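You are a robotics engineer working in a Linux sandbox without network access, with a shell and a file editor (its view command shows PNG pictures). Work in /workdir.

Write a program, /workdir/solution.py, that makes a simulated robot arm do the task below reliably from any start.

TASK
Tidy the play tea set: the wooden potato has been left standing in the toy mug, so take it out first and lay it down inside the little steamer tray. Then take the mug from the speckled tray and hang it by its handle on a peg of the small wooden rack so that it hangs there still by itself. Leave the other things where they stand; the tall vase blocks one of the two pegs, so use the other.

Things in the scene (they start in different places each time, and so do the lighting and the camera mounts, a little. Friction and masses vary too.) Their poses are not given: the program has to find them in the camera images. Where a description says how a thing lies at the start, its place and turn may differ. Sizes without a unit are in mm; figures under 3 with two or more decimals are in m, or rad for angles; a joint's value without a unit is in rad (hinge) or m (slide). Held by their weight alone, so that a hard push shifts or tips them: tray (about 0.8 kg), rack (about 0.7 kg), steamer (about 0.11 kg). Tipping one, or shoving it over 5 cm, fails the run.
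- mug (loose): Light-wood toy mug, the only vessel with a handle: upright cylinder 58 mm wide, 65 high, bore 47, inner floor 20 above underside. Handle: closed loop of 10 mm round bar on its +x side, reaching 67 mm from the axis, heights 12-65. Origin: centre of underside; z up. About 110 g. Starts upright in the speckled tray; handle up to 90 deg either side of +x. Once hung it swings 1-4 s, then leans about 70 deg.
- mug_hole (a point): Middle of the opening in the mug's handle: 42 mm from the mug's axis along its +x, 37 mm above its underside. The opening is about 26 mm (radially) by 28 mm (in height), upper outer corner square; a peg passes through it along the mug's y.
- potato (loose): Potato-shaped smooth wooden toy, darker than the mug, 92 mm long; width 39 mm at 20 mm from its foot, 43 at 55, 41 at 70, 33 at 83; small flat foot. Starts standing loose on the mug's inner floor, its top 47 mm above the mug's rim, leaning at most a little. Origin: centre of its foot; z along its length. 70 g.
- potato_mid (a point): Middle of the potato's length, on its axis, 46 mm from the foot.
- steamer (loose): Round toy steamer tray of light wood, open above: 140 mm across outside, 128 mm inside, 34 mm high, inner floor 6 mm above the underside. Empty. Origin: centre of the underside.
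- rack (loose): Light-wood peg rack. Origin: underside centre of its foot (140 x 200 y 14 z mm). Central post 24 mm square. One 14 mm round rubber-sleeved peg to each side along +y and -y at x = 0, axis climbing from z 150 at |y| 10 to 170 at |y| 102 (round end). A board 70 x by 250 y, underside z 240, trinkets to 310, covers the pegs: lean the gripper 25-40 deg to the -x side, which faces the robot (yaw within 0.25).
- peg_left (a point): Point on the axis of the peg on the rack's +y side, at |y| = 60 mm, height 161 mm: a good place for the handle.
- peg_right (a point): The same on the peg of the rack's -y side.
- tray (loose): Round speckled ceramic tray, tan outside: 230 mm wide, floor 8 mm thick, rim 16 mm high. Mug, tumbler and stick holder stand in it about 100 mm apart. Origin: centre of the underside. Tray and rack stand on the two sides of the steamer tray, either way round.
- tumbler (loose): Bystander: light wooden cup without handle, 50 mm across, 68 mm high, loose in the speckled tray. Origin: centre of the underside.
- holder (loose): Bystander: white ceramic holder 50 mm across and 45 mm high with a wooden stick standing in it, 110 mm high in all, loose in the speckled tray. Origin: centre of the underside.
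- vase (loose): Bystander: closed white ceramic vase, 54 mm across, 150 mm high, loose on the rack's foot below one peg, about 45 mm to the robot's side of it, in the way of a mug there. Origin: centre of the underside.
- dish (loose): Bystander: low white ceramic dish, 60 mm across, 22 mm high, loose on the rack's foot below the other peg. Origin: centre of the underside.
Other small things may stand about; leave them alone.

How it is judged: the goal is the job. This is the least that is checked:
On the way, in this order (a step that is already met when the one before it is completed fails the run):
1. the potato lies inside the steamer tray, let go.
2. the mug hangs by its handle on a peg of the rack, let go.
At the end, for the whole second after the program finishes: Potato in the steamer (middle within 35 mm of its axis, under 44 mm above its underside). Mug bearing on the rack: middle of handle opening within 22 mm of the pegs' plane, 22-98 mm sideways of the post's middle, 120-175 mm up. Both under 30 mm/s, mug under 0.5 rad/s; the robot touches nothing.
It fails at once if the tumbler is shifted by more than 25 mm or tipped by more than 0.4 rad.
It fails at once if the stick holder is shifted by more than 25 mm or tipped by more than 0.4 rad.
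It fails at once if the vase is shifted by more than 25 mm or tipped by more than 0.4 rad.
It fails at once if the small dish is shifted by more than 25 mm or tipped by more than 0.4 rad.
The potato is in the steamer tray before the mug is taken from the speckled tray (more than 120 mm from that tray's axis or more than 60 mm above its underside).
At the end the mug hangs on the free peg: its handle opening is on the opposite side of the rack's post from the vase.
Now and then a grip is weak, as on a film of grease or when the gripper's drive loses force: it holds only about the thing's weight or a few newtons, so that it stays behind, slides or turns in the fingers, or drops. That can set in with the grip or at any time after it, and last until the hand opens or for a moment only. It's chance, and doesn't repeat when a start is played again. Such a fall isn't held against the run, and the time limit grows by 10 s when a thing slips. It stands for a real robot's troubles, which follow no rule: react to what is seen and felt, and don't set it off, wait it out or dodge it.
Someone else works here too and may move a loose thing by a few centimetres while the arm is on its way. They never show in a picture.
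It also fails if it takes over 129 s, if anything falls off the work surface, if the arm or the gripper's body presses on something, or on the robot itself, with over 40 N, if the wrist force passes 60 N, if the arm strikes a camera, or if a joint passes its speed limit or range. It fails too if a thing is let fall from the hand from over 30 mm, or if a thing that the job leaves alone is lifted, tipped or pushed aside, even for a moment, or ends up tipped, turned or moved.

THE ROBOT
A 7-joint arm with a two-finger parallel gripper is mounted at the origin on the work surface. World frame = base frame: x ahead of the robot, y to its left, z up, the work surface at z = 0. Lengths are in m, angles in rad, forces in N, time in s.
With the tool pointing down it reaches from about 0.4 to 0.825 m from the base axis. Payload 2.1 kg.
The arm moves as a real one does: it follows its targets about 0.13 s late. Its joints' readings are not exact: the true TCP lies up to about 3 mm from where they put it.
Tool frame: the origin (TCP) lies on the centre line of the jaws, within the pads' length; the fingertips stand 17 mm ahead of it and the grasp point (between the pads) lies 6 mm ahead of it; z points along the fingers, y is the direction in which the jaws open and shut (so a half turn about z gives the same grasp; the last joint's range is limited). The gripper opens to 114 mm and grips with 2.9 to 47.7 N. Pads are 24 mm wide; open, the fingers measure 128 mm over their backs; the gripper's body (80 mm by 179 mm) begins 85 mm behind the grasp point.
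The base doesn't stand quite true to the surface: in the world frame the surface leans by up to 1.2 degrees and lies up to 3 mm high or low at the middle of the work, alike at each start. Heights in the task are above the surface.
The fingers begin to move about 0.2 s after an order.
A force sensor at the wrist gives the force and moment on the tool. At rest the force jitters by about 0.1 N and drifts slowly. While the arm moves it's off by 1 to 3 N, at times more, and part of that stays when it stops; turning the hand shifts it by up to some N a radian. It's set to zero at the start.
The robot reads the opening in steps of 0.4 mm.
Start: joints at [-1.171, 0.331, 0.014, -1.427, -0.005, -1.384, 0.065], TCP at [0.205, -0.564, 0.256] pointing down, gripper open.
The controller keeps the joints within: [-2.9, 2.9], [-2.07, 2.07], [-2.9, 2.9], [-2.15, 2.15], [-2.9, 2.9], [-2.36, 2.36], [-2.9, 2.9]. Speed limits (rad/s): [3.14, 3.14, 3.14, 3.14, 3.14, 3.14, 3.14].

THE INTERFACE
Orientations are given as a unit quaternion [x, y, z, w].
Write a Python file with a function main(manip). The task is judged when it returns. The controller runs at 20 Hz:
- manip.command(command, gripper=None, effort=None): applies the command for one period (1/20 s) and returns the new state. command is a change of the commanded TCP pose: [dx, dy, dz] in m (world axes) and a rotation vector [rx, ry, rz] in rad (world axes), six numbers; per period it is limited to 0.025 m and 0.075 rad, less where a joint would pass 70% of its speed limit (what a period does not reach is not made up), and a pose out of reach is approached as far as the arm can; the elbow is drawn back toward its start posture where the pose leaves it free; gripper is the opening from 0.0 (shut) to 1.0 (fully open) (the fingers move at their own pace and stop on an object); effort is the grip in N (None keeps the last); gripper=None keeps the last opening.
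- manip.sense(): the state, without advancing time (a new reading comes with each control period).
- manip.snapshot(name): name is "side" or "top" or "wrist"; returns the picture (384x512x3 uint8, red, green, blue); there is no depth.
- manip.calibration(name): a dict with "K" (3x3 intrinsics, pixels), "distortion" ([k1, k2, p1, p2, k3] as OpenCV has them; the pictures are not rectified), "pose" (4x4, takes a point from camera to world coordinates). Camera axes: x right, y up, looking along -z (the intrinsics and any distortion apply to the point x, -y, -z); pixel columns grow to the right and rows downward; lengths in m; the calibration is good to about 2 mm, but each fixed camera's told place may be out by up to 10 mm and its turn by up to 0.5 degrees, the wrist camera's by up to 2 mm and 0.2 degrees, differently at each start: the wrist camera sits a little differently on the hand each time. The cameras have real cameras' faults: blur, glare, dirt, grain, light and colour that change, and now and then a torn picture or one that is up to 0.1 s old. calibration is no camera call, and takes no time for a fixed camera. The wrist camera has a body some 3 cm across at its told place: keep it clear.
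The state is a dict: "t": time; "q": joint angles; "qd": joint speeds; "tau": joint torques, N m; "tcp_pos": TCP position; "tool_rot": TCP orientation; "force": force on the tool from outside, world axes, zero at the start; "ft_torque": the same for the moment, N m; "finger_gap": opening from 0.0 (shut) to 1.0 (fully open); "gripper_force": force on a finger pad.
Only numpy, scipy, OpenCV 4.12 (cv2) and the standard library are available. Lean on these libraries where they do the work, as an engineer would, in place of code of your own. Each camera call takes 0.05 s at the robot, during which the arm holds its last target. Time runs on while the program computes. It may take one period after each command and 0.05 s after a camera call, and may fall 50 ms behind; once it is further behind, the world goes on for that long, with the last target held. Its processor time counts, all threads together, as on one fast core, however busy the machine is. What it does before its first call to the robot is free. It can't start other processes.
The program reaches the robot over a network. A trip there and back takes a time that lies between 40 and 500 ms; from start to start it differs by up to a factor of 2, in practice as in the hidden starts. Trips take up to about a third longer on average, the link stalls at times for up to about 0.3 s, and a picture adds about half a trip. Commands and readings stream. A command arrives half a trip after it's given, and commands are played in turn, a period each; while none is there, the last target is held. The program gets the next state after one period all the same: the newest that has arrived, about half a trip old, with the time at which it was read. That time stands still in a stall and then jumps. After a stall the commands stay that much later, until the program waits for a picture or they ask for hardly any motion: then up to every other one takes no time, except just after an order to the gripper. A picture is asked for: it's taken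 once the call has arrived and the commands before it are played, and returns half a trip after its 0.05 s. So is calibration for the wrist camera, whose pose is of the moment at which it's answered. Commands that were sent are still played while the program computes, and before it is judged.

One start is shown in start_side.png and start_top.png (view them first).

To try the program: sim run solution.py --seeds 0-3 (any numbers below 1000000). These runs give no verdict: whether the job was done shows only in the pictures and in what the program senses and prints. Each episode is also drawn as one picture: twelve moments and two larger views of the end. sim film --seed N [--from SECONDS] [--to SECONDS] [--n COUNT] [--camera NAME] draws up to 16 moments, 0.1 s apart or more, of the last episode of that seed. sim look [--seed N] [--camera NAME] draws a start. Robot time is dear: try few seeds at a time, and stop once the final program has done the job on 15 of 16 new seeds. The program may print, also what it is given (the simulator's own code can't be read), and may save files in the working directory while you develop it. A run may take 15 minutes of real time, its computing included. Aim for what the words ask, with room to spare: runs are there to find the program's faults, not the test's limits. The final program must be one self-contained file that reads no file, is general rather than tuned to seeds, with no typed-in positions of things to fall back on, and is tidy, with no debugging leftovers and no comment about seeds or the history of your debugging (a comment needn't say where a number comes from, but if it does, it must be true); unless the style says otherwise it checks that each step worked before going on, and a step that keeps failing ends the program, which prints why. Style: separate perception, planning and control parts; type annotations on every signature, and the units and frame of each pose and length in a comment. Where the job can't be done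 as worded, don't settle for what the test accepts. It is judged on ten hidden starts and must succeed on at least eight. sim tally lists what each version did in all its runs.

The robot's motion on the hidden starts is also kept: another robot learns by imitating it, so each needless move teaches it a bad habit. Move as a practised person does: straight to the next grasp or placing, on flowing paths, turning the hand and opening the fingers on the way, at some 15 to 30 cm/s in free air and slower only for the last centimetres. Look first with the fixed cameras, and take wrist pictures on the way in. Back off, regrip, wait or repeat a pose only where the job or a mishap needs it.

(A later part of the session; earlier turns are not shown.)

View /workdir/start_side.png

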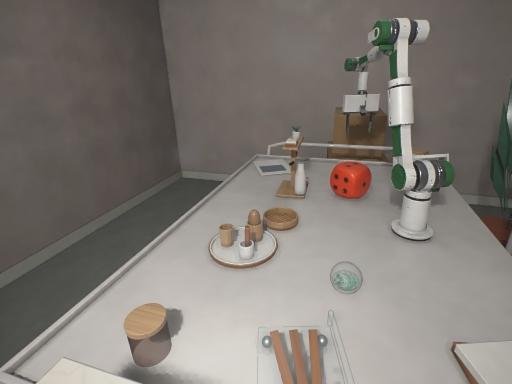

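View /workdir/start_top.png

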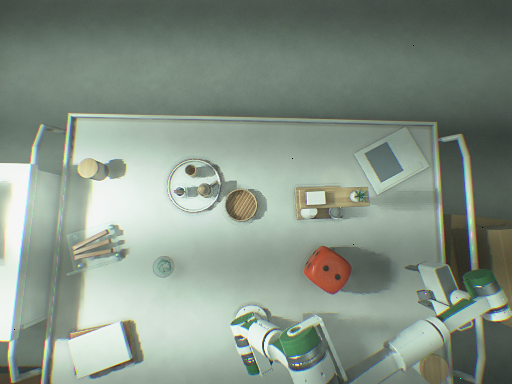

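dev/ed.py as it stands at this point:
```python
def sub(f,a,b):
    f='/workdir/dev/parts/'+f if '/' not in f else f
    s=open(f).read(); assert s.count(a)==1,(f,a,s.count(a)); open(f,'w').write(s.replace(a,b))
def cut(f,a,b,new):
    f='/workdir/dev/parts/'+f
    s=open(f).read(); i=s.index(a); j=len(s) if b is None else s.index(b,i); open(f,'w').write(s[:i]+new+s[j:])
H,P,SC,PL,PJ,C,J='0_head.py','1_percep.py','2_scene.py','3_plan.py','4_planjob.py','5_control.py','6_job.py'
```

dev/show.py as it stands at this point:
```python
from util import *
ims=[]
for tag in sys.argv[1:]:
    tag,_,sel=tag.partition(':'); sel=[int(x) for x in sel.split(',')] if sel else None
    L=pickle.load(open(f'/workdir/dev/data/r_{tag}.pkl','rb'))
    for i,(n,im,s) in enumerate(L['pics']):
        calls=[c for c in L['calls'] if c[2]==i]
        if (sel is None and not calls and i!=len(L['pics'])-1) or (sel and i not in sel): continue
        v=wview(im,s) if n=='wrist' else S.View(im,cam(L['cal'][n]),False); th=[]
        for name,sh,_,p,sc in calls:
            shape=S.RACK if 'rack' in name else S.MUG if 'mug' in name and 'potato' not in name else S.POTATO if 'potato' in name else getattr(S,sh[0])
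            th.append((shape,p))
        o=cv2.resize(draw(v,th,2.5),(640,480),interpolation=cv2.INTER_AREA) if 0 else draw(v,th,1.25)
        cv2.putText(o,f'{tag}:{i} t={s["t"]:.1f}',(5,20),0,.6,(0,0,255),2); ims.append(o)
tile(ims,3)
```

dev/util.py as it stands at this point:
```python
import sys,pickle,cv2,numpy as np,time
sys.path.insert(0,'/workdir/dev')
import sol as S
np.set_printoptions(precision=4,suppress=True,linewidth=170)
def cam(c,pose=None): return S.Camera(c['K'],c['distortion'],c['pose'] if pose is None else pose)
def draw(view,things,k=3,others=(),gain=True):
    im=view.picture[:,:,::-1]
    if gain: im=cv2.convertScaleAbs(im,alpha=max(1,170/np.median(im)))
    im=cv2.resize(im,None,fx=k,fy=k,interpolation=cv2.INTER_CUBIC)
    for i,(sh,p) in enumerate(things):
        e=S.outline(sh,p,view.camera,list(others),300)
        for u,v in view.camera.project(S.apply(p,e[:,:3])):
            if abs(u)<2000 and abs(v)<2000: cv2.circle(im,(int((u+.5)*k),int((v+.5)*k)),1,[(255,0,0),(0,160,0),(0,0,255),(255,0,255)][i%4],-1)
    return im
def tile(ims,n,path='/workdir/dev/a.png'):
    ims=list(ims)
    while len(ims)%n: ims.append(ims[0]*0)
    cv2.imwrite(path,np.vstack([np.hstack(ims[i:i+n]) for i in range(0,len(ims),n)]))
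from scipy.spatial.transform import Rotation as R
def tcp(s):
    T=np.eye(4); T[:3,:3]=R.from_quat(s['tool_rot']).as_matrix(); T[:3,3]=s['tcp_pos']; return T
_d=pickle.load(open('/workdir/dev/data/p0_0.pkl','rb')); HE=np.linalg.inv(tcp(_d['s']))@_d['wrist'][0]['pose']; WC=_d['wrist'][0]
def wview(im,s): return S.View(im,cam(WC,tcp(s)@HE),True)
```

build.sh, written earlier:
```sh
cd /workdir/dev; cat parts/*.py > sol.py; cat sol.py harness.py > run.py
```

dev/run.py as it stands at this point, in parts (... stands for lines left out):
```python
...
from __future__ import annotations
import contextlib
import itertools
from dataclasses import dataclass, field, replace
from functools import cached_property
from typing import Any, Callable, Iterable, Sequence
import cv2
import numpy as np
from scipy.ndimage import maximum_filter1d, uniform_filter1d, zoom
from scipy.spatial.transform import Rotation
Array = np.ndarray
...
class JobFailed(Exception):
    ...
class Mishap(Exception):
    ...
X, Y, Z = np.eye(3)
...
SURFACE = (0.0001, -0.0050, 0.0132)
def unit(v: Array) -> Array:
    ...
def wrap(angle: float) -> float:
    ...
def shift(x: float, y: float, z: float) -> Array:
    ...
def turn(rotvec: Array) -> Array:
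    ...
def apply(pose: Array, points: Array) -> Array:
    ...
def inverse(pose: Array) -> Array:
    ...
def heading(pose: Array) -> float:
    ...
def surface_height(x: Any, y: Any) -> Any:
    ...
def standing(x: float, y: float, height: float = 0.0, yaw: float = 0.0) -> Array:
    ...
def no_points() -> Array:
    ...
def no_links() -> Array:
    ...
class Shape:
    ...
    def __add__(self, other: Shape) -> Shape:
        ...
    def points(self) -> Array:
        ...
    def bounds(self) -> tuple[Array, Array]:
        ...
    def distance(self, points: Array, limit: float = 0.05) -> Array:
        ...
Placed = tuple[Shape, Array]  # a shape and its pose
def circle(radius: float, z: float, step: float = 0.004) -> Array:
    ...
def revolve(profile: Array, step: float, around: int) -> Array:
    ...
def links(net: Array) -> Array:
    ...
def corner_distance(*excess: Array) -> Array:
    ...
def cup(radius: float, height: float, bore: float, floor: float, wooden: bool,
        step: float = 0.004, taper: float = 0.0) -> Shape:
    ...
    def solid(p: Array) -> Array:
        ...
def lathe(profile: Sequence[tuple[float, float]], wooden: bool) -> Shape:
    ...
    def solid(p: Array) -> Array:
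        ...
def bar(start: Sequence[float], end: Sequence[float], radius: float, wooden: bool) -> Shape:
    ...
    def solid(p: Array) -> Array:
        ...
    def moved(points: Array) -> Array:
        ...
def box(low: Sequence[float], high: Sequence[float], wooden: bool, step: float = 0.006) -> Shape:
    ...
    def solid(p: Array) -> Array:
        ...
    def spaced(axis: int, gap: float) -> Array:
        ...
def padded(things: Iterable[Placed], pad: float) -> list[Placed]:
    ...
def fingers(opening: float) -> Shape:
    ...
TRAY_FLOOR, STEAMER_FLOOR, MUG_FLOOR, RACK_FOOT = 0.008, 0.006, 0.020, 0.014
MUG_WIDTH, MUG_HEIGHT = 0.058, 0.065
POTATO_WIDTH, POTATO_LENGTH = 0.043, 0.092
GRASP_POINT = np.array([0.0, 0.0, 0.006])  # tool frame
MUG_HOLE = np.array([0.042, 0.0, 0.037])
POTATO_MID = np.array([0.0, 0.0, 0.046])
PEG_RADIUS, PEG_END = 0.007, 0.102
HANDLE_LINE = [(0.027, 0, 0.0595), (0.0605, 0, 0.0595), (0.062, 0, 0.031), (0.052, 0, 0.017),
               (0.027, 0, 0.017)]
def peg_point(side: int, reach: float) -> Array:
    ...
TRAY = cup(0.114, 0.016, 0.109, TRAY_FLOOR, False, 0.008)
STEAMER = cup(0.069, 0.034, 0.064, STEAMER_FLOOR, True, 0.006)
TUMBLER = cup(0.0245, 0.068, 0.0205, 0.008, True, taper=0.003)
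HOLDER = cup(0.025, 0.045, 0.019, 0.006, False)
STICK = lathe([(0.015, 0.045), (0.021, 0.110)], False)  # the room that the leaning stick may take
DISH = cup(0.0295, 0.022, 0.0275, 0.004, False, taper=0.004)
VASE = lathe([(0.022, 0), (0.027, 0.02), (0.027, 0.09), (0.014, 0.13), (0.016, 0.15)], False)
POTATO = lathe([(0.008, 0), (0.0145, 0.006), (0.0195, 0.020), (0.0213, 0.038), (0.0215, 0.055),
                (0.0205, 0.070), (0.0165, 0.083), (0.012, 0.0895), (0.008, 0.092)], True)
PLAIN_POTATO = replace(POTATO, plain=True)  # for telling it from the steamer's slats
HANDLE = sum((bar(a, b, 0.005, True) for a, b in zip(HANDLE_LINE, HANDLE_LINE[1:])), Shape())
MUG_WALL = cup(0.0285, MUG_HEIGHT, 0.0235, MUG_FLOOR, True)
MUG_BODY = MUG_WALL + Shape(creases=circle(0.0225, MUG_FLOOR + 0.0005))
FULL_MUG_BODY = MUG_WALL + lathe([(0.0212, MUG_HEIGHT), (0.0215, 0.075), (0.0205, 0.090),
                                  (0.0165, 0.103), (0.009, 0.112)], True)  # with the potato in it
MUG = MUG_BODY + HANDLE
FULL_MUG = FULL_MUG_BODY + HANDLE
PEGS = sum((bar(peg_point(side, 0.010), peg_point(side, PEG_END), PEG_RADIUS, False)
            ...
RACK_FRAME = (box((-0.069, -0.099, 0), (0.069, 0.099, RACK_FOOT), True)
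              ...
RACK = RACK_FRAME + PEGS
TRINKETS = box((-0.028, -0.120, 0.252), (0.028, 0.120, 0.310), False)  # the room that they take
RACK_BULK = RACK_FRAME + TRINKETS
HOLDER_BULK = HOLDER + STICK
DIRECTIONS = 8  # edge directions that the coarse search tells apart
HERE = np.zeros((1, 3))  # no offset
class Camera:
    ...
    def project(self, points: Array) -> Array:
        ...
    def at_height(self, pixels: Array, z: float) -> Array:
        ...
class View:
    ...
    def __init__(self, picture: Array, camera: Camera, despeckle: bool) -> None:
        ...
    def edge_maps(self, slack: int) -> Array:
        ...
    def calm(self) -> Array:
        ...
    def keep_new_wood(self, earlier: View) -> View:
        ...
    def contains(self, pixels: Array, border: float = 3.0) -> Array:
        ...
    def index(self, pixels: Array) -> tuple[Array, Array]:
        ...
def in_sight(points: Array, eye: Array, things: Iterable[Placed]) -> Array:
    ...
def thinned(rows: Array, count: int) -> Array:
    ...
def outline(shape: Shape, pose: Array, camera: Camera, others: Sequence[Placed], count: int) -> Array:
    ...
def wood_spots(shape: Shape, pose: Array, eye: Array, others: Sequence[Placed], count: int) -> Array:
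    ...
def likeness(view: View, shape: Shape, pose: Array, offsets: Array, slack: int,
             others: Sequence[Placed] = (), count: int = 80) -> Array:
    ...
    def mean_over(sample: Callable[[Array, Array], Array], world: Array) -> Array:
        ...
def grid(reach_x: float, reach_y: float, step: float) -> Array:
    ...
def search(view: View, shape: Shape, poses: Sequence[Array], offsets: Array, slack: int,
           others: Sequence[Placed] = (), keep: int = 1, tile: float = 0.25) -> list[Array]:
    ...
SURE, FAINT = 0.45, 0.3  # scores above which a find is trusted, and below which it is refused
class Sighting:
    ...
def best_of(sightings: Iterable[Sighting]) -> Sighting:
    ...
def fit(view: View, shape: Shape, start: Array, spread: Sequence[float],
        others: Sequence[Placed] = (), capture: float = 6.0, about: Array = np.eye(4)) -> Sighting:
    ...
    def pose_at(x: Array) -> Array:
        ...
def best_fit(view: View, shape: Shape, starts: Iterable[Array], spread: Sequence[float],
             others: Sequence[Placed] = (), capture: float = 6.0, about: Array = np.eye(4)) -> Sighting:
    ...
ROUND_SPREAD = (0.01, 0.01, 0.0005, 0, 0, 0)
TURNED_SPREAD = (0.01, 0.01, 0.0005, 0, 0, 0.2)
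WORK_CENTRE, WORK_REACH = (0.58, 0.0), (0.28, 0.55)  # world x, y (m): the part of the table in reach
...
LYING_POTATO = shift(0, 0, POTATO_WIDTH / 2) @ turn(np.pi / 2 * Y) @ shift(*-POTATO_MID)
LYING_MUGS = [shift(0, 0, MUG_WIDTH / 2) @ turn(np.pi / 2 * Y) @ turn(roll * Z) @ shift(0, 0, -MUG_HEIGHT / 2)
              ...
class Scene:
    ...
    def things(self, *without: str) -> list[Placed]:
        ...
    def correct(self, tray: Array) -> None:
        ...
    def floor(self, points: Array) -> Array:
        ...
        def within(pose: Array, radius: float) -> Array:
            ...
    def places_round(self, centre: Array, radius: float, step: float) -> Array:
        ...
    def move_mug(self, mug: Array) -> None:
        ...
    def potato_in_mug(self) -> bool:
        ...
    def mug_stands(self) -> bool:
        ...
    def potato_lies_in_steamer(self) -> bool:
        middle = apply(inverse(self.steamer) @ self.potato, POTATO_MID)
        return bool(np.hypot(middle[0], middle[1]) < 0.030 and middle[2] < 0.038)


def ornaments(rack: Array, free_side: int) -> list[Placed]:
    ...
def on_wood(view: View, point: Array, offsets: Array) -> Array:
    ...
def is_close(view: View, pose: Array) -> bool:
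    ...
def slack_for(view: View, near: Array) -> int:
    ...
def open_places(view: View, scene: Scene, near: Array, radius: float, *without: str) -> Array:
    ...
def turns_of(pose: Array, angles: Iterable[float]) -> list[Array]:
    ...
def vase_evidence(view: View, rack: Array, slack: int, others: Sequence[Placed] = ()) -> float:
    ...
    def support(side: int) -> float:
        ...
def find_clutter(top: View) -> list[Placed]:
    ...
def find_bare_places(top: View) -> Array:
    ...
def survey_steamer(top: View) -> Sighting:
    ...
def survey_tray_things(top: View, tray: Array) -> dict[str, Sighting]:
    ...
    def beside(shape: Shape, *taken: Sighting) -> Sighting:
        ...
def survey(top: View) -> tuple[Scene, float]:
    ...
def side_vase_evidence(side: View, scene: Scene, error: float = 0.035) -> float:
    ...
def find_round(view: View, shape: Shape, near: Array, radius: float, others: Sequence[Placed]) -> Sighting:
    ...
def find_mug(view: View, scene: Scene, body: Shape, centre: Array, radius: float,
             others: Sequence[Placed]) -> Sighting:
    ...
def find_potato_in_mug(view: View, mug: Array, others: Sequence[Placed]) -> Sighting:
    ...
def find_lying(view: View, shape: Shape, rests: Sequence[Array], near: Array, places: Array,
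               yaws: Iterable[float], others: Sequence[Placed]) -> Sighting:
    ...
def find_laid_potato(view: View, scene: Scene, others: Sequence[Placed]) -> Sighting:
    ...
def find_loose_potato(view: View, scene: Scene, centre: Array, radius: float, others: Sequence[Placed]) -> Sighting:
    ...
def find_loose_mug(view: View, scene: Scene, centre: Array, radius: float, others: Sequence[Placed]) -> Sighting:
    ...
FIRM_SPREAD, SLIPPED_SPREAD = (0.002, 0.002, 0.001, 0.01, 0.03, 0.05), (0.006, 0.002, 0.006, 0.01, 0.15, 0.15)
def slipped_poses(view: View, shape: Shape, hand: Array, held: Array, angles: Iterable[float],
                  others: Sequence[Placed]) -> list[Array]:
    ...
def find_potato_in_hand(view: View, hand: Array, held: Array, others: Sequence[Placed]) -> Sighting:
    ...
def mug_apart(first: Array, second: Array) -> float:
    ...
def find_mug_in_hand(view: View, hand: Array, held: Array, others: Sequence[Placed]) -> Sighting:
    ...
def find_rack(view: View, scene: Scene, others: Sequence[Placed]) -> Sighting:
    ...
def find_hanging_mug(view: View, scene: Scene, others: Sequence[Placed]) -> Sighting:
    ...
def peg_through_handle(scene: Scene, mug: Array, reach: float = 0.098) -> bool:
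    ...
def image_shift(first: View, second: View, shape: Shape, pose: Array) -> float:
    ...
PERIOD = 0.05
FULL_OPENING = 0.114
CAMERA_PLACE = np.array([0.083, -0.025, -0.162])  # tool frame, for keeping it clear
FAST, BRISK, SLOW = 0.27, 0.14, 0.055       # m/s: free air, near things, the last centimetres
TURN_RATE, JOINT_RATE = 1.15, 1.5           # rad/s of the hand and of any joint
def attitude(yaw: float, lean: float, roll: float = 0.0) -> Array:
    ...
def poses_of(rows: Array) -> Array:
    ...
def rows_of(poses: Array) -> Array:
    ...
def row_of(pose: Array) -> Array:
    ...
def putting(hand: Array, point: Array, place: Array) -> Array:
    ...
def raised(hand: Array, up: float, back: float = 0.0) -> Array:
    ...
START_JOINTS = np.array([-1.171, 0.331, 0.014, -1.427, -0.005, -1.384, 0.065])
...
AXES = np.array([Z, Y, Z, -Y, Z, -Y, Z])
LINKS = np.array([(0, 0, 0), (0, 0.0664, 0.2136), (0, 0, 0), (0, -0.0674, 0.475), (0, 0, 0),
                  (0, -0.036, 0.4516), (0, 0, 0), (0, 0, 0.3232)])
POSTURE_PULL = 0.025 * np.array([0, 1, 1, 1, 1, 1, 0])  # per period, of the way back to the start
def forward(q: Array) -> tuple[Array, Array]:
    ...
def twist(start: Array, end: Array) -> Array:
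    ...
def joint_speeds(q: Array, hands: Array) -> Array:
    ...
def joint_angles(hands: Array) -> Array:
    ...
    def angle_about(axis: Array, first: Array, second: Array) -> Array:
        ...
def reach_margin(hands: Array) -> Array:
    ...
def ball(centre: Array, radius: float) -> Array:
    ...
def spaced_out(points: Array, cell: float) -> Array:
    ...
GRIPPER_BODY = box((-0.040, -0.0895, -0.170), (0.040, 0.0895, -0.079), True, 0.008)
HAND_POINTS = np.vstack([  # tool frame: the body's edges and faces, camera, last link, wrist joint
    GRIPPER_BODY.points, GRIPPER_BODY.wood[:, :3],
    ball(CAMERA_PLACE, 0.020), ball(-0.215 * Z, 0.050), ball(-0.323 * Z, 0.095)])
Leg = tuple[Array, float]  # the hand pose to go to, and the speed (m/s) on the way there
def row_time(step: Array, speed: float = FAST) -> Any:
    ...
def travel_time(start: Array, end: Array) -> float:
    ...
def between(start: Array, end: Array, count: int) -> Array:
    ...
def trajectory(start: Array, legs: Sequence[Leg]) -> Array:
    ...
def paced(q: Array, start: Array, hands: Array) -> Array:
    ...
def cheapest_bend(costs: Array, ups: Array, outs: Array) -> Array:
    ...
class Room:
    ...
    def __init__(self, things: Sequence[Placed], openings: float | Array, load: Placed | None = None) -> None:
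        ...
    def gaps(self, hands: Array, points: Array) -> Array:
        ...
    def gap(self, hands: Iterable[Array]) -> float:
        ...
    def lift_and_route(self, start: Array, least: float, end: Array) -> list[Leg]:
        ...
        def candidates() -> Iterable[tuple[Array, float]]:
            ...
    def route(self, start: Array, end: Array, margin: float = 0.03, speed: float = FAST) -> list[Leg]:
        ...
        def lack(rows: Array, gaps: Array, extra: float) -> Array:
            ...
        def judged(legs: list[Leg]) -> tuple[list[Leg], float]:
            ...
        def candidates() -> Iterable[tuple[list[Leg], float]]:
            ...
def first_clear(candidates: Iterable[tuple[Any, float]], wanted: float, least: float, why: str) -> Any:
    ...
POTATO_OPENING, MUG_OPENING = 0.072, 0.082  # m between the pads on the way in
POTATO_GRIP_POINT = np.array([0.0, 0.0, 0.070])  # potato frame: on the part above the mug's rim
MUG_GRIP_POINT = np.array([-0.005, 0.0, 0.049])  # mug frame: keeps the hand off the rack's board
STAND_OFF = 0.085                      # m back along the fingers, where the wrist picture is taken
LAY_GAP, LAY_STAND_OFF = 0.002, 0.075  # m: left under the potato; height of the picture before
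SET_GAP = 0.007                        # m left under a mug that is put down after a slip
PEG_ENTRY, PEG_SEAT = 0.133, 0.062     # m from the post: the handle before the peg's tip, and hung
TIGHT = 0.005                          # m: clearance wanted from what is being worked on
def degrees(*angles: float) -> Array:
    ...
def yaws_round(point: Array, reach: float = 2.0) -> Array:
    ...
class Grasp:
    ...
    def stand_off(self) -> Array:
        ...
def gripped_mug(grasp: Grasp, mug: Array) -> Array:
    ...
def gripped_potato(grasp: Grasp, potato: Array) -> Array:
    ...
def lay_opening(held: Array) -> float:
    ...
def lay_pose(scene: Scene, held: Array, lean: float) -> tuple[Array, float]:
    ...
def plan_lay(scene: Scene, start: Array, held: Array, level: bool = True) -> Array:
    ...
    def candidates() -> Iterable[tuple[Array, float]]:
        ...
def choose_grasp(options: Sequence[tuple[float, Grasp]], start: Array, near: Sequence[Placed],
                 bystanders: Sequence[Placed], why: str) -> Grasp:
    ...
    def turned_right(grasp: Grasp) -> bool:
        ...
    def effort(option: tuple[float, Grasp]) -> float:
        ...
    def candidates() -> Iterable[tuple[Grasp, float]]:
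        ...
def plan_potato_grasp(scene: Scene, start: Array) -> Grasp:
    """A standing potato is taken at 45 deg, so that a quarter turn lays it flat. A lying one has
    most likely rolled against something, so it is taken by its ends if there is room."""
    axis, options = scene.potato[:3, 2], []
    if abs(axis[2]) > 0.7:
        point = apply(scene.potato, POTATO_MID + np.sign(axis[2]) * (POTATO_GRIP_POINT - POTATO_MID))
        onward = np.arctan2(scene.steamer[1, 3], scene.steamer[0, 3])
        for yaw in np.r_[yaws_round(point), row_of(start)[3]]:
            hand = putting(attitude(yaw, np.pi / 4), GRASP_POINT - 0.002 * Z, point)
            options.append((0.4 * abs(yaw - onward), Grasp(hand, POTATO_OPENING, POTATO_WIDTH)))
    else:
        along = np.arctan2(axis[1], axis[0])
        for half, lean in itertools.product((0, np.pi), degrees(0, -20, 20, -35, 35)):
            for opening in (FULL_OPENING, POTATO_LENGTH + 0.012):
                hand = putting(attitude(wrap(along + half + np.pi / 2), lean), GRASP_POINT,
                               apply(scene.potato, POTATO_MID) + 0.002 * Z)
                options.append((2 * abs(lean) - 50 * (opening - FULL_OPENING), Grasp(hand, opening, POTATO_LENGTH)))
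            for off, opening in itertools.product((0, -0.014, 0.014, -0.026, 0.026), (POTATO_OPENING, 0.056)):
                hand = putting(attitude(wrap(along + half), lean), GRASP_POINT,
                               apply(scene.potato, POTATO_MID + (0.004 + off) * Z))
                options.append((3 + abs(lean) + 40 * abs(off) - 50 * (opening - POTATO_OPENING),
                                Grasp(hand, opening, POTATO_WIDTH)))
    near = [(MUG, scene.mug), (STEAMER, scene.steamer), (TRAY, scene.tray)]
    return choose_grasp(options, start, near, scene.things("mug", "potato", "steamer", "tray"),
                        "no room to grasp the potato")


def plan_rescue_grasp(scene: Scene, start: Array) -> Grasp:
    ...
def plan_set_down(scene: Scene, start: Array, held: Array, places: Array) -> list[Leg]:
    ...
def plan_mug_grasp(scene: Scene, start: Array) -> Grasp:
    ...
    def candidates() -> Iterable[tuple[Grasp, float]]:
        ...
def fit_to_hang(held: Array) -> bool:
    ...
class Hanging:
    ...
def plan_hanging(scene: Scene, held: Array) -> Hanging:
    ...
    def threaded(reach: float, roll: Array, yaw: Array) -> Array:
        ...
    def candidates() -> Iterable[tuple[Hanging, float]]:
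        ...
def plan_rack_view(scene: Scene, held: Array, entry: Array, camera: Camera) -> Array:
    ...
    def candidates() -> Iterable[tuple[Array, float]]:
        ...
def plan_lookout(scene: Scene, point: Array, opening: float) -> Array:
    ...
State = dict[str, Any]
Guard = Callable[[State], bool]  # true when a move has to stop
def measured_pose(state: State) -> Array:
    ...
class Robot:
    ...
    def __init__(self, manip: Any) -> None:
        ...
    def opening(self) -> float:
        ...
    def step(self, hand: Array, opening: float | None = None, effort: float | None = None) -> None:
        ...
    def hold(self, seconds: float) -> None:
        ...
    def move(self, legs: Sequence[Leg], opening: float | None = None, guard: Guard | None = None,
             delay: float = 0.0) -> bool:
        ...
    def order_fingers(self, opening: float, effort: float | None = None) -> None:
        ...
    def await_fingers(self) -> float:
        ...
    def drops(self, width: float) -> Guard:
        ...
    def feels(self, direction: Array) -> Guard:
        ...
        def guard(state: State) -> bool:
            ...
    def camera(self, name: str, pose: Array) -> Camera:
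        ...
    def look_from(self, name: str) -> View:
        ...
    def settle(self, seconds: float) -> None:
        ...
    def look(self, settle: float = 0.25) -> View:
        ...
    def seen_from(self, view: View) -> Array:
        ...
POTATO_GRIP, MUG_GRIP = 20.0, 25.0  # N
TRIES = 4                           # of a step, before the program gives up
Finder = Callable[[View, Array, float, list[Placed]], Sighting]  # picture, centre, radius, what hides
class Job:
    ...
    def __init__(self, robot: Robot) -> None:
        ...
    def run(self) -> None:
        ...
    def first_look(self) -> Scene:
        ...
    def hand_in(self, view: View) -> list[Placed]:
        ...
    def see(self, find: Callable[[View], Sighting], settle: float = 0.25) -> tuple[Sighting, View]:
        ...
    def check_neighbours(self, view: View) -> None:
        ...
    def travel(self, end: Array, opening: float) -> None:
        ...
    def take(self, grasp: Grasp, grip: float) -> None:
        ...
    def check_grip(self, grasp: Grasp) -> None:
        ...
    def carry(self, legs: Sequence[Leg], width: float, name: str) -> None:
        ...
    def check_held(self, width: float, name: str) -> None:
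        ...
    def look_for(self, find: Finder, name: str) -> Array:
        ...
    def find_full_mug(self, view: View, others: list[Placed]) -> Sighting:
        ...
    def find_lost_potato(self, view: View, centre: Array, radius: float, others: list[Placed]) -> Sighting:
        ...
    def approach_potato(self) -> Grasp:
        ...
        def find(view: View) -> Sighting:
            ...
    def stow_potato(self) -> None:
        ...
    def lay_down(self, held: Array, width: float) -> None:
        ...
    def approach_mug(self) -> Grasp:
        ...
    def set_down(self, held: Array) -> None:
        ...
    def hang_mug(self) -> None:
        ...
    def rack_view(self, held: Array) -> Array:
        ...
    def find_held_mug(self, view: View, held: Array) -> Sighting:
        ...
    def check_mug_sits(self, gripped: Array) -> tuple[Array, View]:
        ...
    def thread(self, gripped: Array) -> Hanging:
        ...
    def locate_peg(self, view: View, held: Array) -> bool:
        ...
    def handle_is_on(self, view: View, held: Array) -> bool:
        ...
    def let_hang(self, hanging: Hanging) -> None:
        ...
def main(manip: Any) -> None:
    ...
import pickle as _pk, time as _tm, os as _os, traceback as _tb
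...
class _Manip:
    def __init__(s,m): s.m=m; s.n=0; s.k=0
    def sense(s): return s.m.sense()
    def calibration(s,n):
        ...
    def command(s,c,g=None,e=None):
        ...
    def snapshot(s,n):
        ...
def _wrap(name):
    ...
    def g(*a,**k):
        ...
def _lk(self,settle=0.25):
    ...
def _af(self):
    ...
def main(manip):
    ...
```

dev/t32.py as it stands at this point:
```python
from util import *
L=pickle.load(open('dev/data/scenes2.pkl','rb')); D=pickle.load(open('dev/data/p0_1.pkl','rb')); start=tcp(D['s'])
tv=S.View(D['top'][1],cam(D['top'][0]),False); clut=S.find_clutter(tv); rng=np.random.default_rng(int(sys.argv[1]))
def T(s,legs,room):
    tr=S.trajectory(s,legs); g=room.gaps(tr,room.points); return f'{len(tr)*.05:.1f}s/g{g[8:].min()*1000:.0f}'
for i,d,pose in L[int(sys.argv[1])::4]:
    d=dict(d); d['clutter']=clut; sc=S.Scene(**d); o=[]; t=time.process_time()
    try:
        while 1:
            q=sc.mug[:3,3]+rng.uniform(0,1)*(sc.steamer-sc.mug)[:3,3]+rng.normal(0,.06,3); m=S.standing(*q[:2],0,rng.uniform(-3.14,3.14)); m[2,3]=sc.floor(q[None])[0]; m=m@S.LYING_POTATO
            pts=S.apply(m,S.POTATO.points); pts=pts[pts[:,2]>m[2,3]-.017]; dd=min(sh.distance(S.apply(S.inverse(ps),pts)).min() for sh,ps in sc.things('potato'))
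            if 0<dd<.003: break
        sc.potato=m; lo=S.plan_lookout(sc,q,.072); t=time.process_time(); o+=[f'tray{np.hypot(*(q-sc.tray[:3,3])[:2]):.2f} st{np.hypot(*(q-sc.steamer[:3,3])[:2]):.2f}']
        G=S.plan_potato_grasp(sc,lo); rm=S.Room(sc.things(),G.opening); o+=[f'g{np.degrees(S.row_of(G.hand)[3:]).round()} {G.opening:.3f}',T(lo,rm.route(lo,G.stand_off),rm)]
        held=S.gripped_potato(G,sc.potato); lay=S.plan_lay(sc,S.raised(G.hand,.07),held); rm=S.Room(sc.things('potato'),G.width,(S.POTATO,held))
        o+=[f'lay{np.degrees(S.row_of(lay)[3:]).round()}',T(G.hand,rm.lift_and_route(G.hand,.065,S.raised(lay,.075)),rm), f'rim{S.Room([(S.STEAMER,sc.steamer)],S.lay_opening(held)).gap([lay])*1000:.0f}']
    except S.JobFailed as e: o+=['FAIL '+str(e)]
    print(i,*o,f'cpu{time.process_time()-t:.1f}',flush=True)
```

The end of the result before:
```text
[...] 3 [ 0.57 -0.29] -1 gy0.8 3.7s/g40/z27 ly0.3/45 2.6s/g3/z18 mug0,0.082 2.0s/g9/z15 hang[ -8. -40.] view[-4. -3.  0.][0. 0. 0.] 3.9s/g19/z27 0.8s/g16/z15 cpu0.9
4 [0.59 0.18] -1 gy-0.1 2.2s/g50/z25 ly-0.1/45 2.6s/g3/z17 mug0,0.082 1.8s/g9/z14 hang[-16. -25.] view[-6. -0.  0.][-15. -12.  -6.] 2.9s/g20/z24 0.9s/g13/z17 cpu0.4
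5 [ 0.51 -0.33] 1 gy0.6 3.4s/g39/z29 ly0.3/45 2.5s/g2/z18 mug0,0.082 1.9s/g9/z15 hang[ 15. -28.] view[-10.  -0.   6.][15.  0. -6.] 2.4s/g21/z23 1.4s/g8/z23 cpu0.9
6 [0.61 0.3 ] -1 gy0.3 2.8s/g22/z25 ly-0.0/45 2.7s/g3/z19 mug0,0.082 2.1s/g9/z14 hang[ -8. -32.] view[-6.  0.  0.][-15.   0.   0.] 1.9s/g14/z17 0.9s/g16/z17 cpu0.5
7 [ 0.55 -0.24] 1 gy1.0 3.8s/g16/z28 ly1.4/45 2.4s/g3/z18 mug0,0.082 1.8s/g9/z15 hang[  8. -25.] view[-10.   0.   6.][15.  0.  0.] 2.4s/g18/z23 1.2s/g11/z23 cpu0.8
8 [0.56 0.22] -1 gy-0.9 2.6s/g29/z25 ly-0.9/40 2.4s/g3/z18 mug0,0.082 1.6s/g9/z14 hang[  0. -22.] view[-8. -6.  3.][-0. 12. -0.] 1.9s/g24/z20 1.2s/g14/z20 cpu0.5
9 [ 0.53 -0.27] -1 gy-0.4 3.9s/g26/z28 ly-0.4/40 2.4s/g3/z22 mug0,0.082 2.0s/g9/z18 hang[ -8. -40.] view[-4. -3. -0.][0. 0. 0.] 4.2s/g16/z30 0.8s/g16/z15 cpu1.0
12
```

```bash
cd /workdir/dev; python3 - <<'E'
from ed import *
sub(SC,'''        middle = apply(inverse(self.steamer) @ self.potato, POTATO_MID)
        return bool(np.hypot(middle[0], middle[1]) < 0.030 and''','''        """Lying flat against the steamer's wall, the potato has its middle 35 mm off the axis."""
        middle = apply(inverse(self.steamer) @ self.potato, POTATO_MID)
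        return bool(np.hypot(middle[0], middle[1]) < 0.037 and''')
sub(PJ,'''            for opening in (FULL_OPENING, POTATO_LENGTH + 0.012):
                hand = putting(attitude(wrap(along + half + np.pi / 2), lean), GRASP_POINT,
                               apply(scene.potato, POTATO_MID) + 0.002 * Z)
                options.append((2 * abs(lean) - 50 * (opening - FULL_OPENING), Grasp(hand, opening, POTATO_LENGTH)))
''','''            for off, opening in itertools.product((0, -0.006, 0.006), (FULL_OPENING, POTATO_LENGTH + 0.010)):
                hand = putting(attitude(wrap(along + half + np.pi / 2), lean), GRASP_POINT + off * X,
                               apply(scene.potato, POTATO_MID) + 0.004 * Z)
                options.append((2 * abs(lean) + 200 * abs(off) - 50 * (opening - FULL_OPENING),
                                Grasp(hand, opening, POTATO_LENGTH)))
''')
sub(PJ,"apply(scene.potato, POTATO_MID + (0.004 + off) * Z))","apply(scene.potato, POTATO_MID + (0.004 + off) * Z) + 0.004 * Z)")
sub('/workdir/dev/t32.py',"if 0<dd<.003: break","if 0<dd<.003 and np.hypot(*(q-sc.steamer[:3,3])[:2])>.05: break")
E
sh build.sh; cd ..; for k in 0 1 2 3; do python3 dev/t32.py $k > /tmp/p$k.txt & done; wait; cat /tmp/p[0-3].txt | sort -n | grep FAIL | sed 's/  */ /g' | cut -c1-24 | tr '\n' ';'; echo; echo "[(1,30,8,'open'),(3,20,8,'open')]" > dev/fault.txt; sim run dev/run.py --seeds 15-16; sim tally | tail -2
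```

```text
12 tray0.02 st0.24 FAIL ;15 tray0.05 st0.19 FAIL ;19 tray0.01 st0.22 FAIL ;44 tray0.07 st0.17 FAIL ;51 tray0.08 st0.15 FAIL ;66 tray0.08 st0.19 FAIL ;69 tray0.07 st0.22 FAIL ;79 tray0.07 st0.21 FAIL ;
seed 15: ran (52.52 s, 3.74 s of it while the program computed)
  peaks (forces smoothed over 0.04 s; joint_speed as a share of its limit): {'wrist_N': 7.05, 'joint_speed': 0.44}
  printed:
      survey 0.54 side 1 steamer=[535. 101.]/0.00 mug=[ 627. -131.]/-0.38 rack=[572. 307.]/-0.23 cpu=1.29
        0.0 vase_evidence 0.24
        4.3 roundTRAY #1 s=0.64 p=[ 567 -123   -4] h=0.00
        4.3 mugFULL_MUG_BODY #1 s=0.64 p=[ 628 -130    3] h=-0.37
        4.3 potato_in_mug #1 s=0.66 p=[ 629 -130   23] h=-0.37
            lay [-58.   0.  40.] cpu=0.01
            grip 41.5 19.8 off [0.2 0.  0.3]
       FAULT open
       10.2 roundSTEAMER #2 s=0.65 p=[541 105  -1] h=0.00
    Try 1 to lay the potato in the steamer: the potato slipped out of the fingers.
       10.2 loose_potato #3 s=0.24 p=[179 -73  20] h=1.77 z=[-0.99  0.14  0.  ]
       14.6 roundSTEAMER #4 s=0.79 p=[536 106  -1] h=0.00
       14.6 loose_potato #4 s=0.29 p=[620 211  35] h=2.05 z=[-0.98  0.19  0.01] cpu=0.6
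       14.6 loose_potato #5 s=0.76 p=[651  12  19] h=2.12 z=[0.57 0.82 0.01]
       18.1 mugMUG_BODY #6 s=0.00 p=[0 0 0] h=0.00
       18.1 loose_potato #6 s=0.72 p=[651  14  14] h=1.60 z=[0.61 0.79 0.02] cpu=0.3
            lay [-69.   0.   5.] cpu=0.15
            grip 91.7 20.0 off [-0.6 -0.   0.2]
       22.9 roundSTEAMER #7 s=0.74 p=[539 105  -1] h=0.00
       22.9 potato_in_hand s=0.64 apart=1.1 z=[ 0. -1. -0.] cpu=0.0
            lay [-69.   0.   5.] cpu=0.01
       25.7 laid_potato #8 s=0.65 p=[501  87  29] h=2.58 z=[ 0.92  0.4  -0.01]
       28.1 loose_mug #9 s=0.56 p=[ 630 -130    3] h=-0.36
            hang [  8. -40.] cpu=0.02
            grip 58.6 25.0 off [-0.1  0.1  0.4]
       FAULT open
    Try 1 to hang the mug: the mug slipped out of the fingers.
       33.7 loose_mug #10 s=0.56 p=[ 628 -125    3] h=-0.65
            hang [  8. -40.] cpu=0.02
            grip 58.6 25.0 off [-0.4  0.   0.2]
       41.0 mug_in_hand s=0.57 apart=3.4 z=[ 0.03  0.01 -1.  ] cpu=0.1
       41.0 rack #11 s=0.54 p=[570 311   1] h=-0.22
       41.0 vase_evidence 0.38
            hang [  8. -40.] cpu=0.02
       44.9 mug_in_hand s=0.57 apart=0.3 z=[ 0.03  0.01 -1.  ] cpu=0.1
       44.9 rack #12 s=0.64 p=[571 311   0] h=-0.22
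       47.0 hanging_mug #13 s=0.59 p=[604 357  96] h=-0.36 z=[-0.84  0.33  0.43]
       47.0 hanging_mug #14 s=0.60 p=[602 360  96] h=-0.41 z=[-0.83  0.31  0.46]
       47.0 image_shift 0.51
    The potato lies in the steamer and the mug hangs still on the free peg.
    log 63341
seed 16: ran (32.82 s, 2.52 s of it while the program computed)
  peaks (forces smoothed over 0.04 s; joint_speed as a share of its limit): {'wrist_N': 2.36, 'joint_speed': 0.45}; upsets: ['steamer was moved 20 mm at 4.0 s']
  printed:
      survey 0.47 side 1 steamer=[429.  32.]/0.00 mug=[484. 195.]/0.65 rack=[ 554. -336.]/-0.06 cpu=1.78
        0.0 vase_evidence 0.27
        4.8 roundTRAY #1 s=0.66 p=[496 258   1] h=0.00
        4.8 mugFULL_MUG_BODY #1 s=0.73 p=[487 201   8] h=0.68
        4.8 potato_in_mug #1 s=0.63 p=[487 201  28] h=0.68
            lay [79.  0. 40.] cpu=0.05
            grip 41.9 20.0 off [-0.6 -0.  -0.4]
       FAULT open
       10.4 roundSTEAMER #2 s=0.62 p=[455  42  -2] h=0.00
    Try 1 to lay the potato in the steamer: the potato slipped out of the fingers.
       10.4 loose_potato #3 s=0.24 p=[ 13 235  24] h=1.76 z=[0.97 0.24 0.  ] cpu=0.5
       14.8 roundSTEAMER #4 s=0.72 p=[456  46  -2] h=0.00
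       14.8 loose_potato #4 s=0.48 p=[434  49  26] h=1.32 z=[0.99 0.12 0.01] cpu=0.5
       17.0 loose_mug #5 s=0.66 p=[485 203   8] h=0.68
            hang [ 15. -36.] cpu=0.02
            grip 58.6 25.0 off [0.1 0.  0.2]
       22.4 mug_in_hand s=0.65 apart=1.9 z=[ 0.  0. -1.] cpu=0.1
       22.4 rack #6 s=0.65 p=[ 559 -326   -7] h=-0.09
       22.4 vase_evidence 0.46
            hang [ 15. -36.] cpu=0.02
       26.0 mug_in_hand s=0.57 apart=0.6 z=[ 0.01  0.01 -1.  ] cpu=0.1
       26.0 rack #7 s=0.70 p=[ 562 -325  -10] h=-0.07
       27.9 hanging_mug #8 s=0.73 p=[ 584 -274   86] h=-0.31 z=[-0.85  0.21  0.48]
       27.9 hanging_mug #9 s=0.73 p=[ 584 -274   86] h=-0.33 z=[-0.85  0.22  0.49]
       27.9 image_shift 0.27
    The potato lies in the steamer and the mug hangs still on the free peg.
    log 43109
seed 15 drawn, picture: /workdir/pics/film_26_15.png
seed 16 drawn, picture: /workdir/pics/film_26_16.png
2 run
version 11, dev/run.py: 2 runs, on seeds 15-16; peak wrist force 7 N, highest fall 49 mm, largest shift of a thing to be left alone 0 mm
The program as it stands hasn't run.
```

View /workdir/pics/film_26_15.png

```bash
cd /workdir/dev; python3 show.py 63341:7,8,9,14 43109:4,9; python3 - <<'E'
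from util import *
L=pickle.load(open('data/r_63341.pkl','rb')); last=0
for s,c,g in L['states']:
    if np.linalg.norm(s['force'])>3.5 and s['t']>last: last=s['t']; print(round(s['t'],2),S.row_of(tcp(s)).round(3),s['force'].round(1),round(s['finger_gap']*114,1))
E
```

View /workdir/dev/a.png

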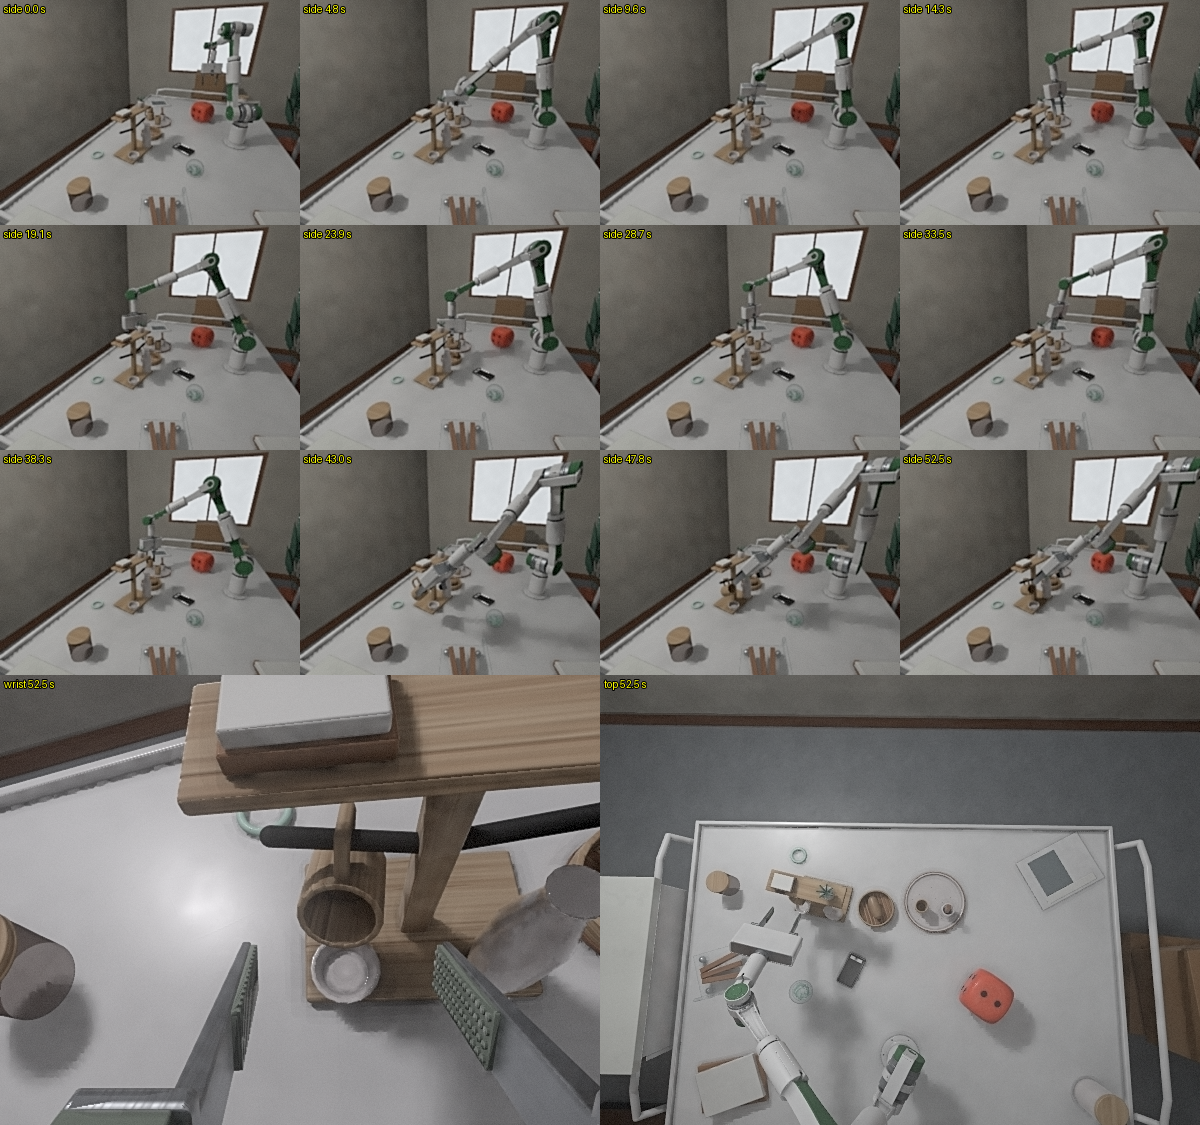

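```text
3.71 [ 0.443 -0.264  0.198 -1.096 -0.002 -0.486] [-3.8  0.8  1.3] 71.9
17.32 [ 0.458  0.068  0.233  0.116  0.    -0.198] [-3.3 -1.3  0.3] 80.3
17.87 [ 0.564  0.059  0.169 -0.287  0.002 -0.09 ] [-3.5  1.9 -1.4] 114.2
17.98 [ 0.59   0.057  0.155 -0.371  0.001 -0.068] [-1.7  0.1  3.7] 114.2
37.65 [ 0.624 -0.122  0.058 -0.648 -0.001  0.002] [-0.5  0.3  4.4] 58.6
37.7 [ 0.624 -0.122  0.058 -0.648 -0.001  0.002] [-0.8  0.2  5.1] 58.6
37.75 [ 0.624 -0.122  0.058 -0.648 -0.001  0.002] [-1.2  0.4  6.5] 58.6
37.8 [ 0.624 -0.122  0.058 -0.648 -0.001  0.002] [-1.7  0.5  6.9] 58.6
37.84 [ 0.624 -0.122  0.058 -0.648 -0.001  0.002] [-1.6  0.4  7.5] 58.6
37.88 [ 0.624 -0.122  0.058 -0.648 -0.002  0.002] [-1.7  0.4  7.6] 58.6
37.93 [ 0.624 -0.122  0.058 -0.648 -0.002  0.002] [-1.2  0.   5.4] 58.6
38.35 [ 0.627 -0.115  0.099 -0.65   0.009 -0.045] [-0.  -3.6 -0. ] 58.6
38.4 [ 0.629 -0.11   0.109 -0.646  0.016 -0.069] [-1.2 -3.8 -0.1] 58.6
39.92 [ 0.424  0.159  0.285 -0.428  0.108 -0.514] [-3.4 -0.7 -0.7] 58.6
40.26 [ 0.411  0.247  0.268 -0.363  0.118 -0.58 ] [-2.6  2.5 -0.1] 58.6
```

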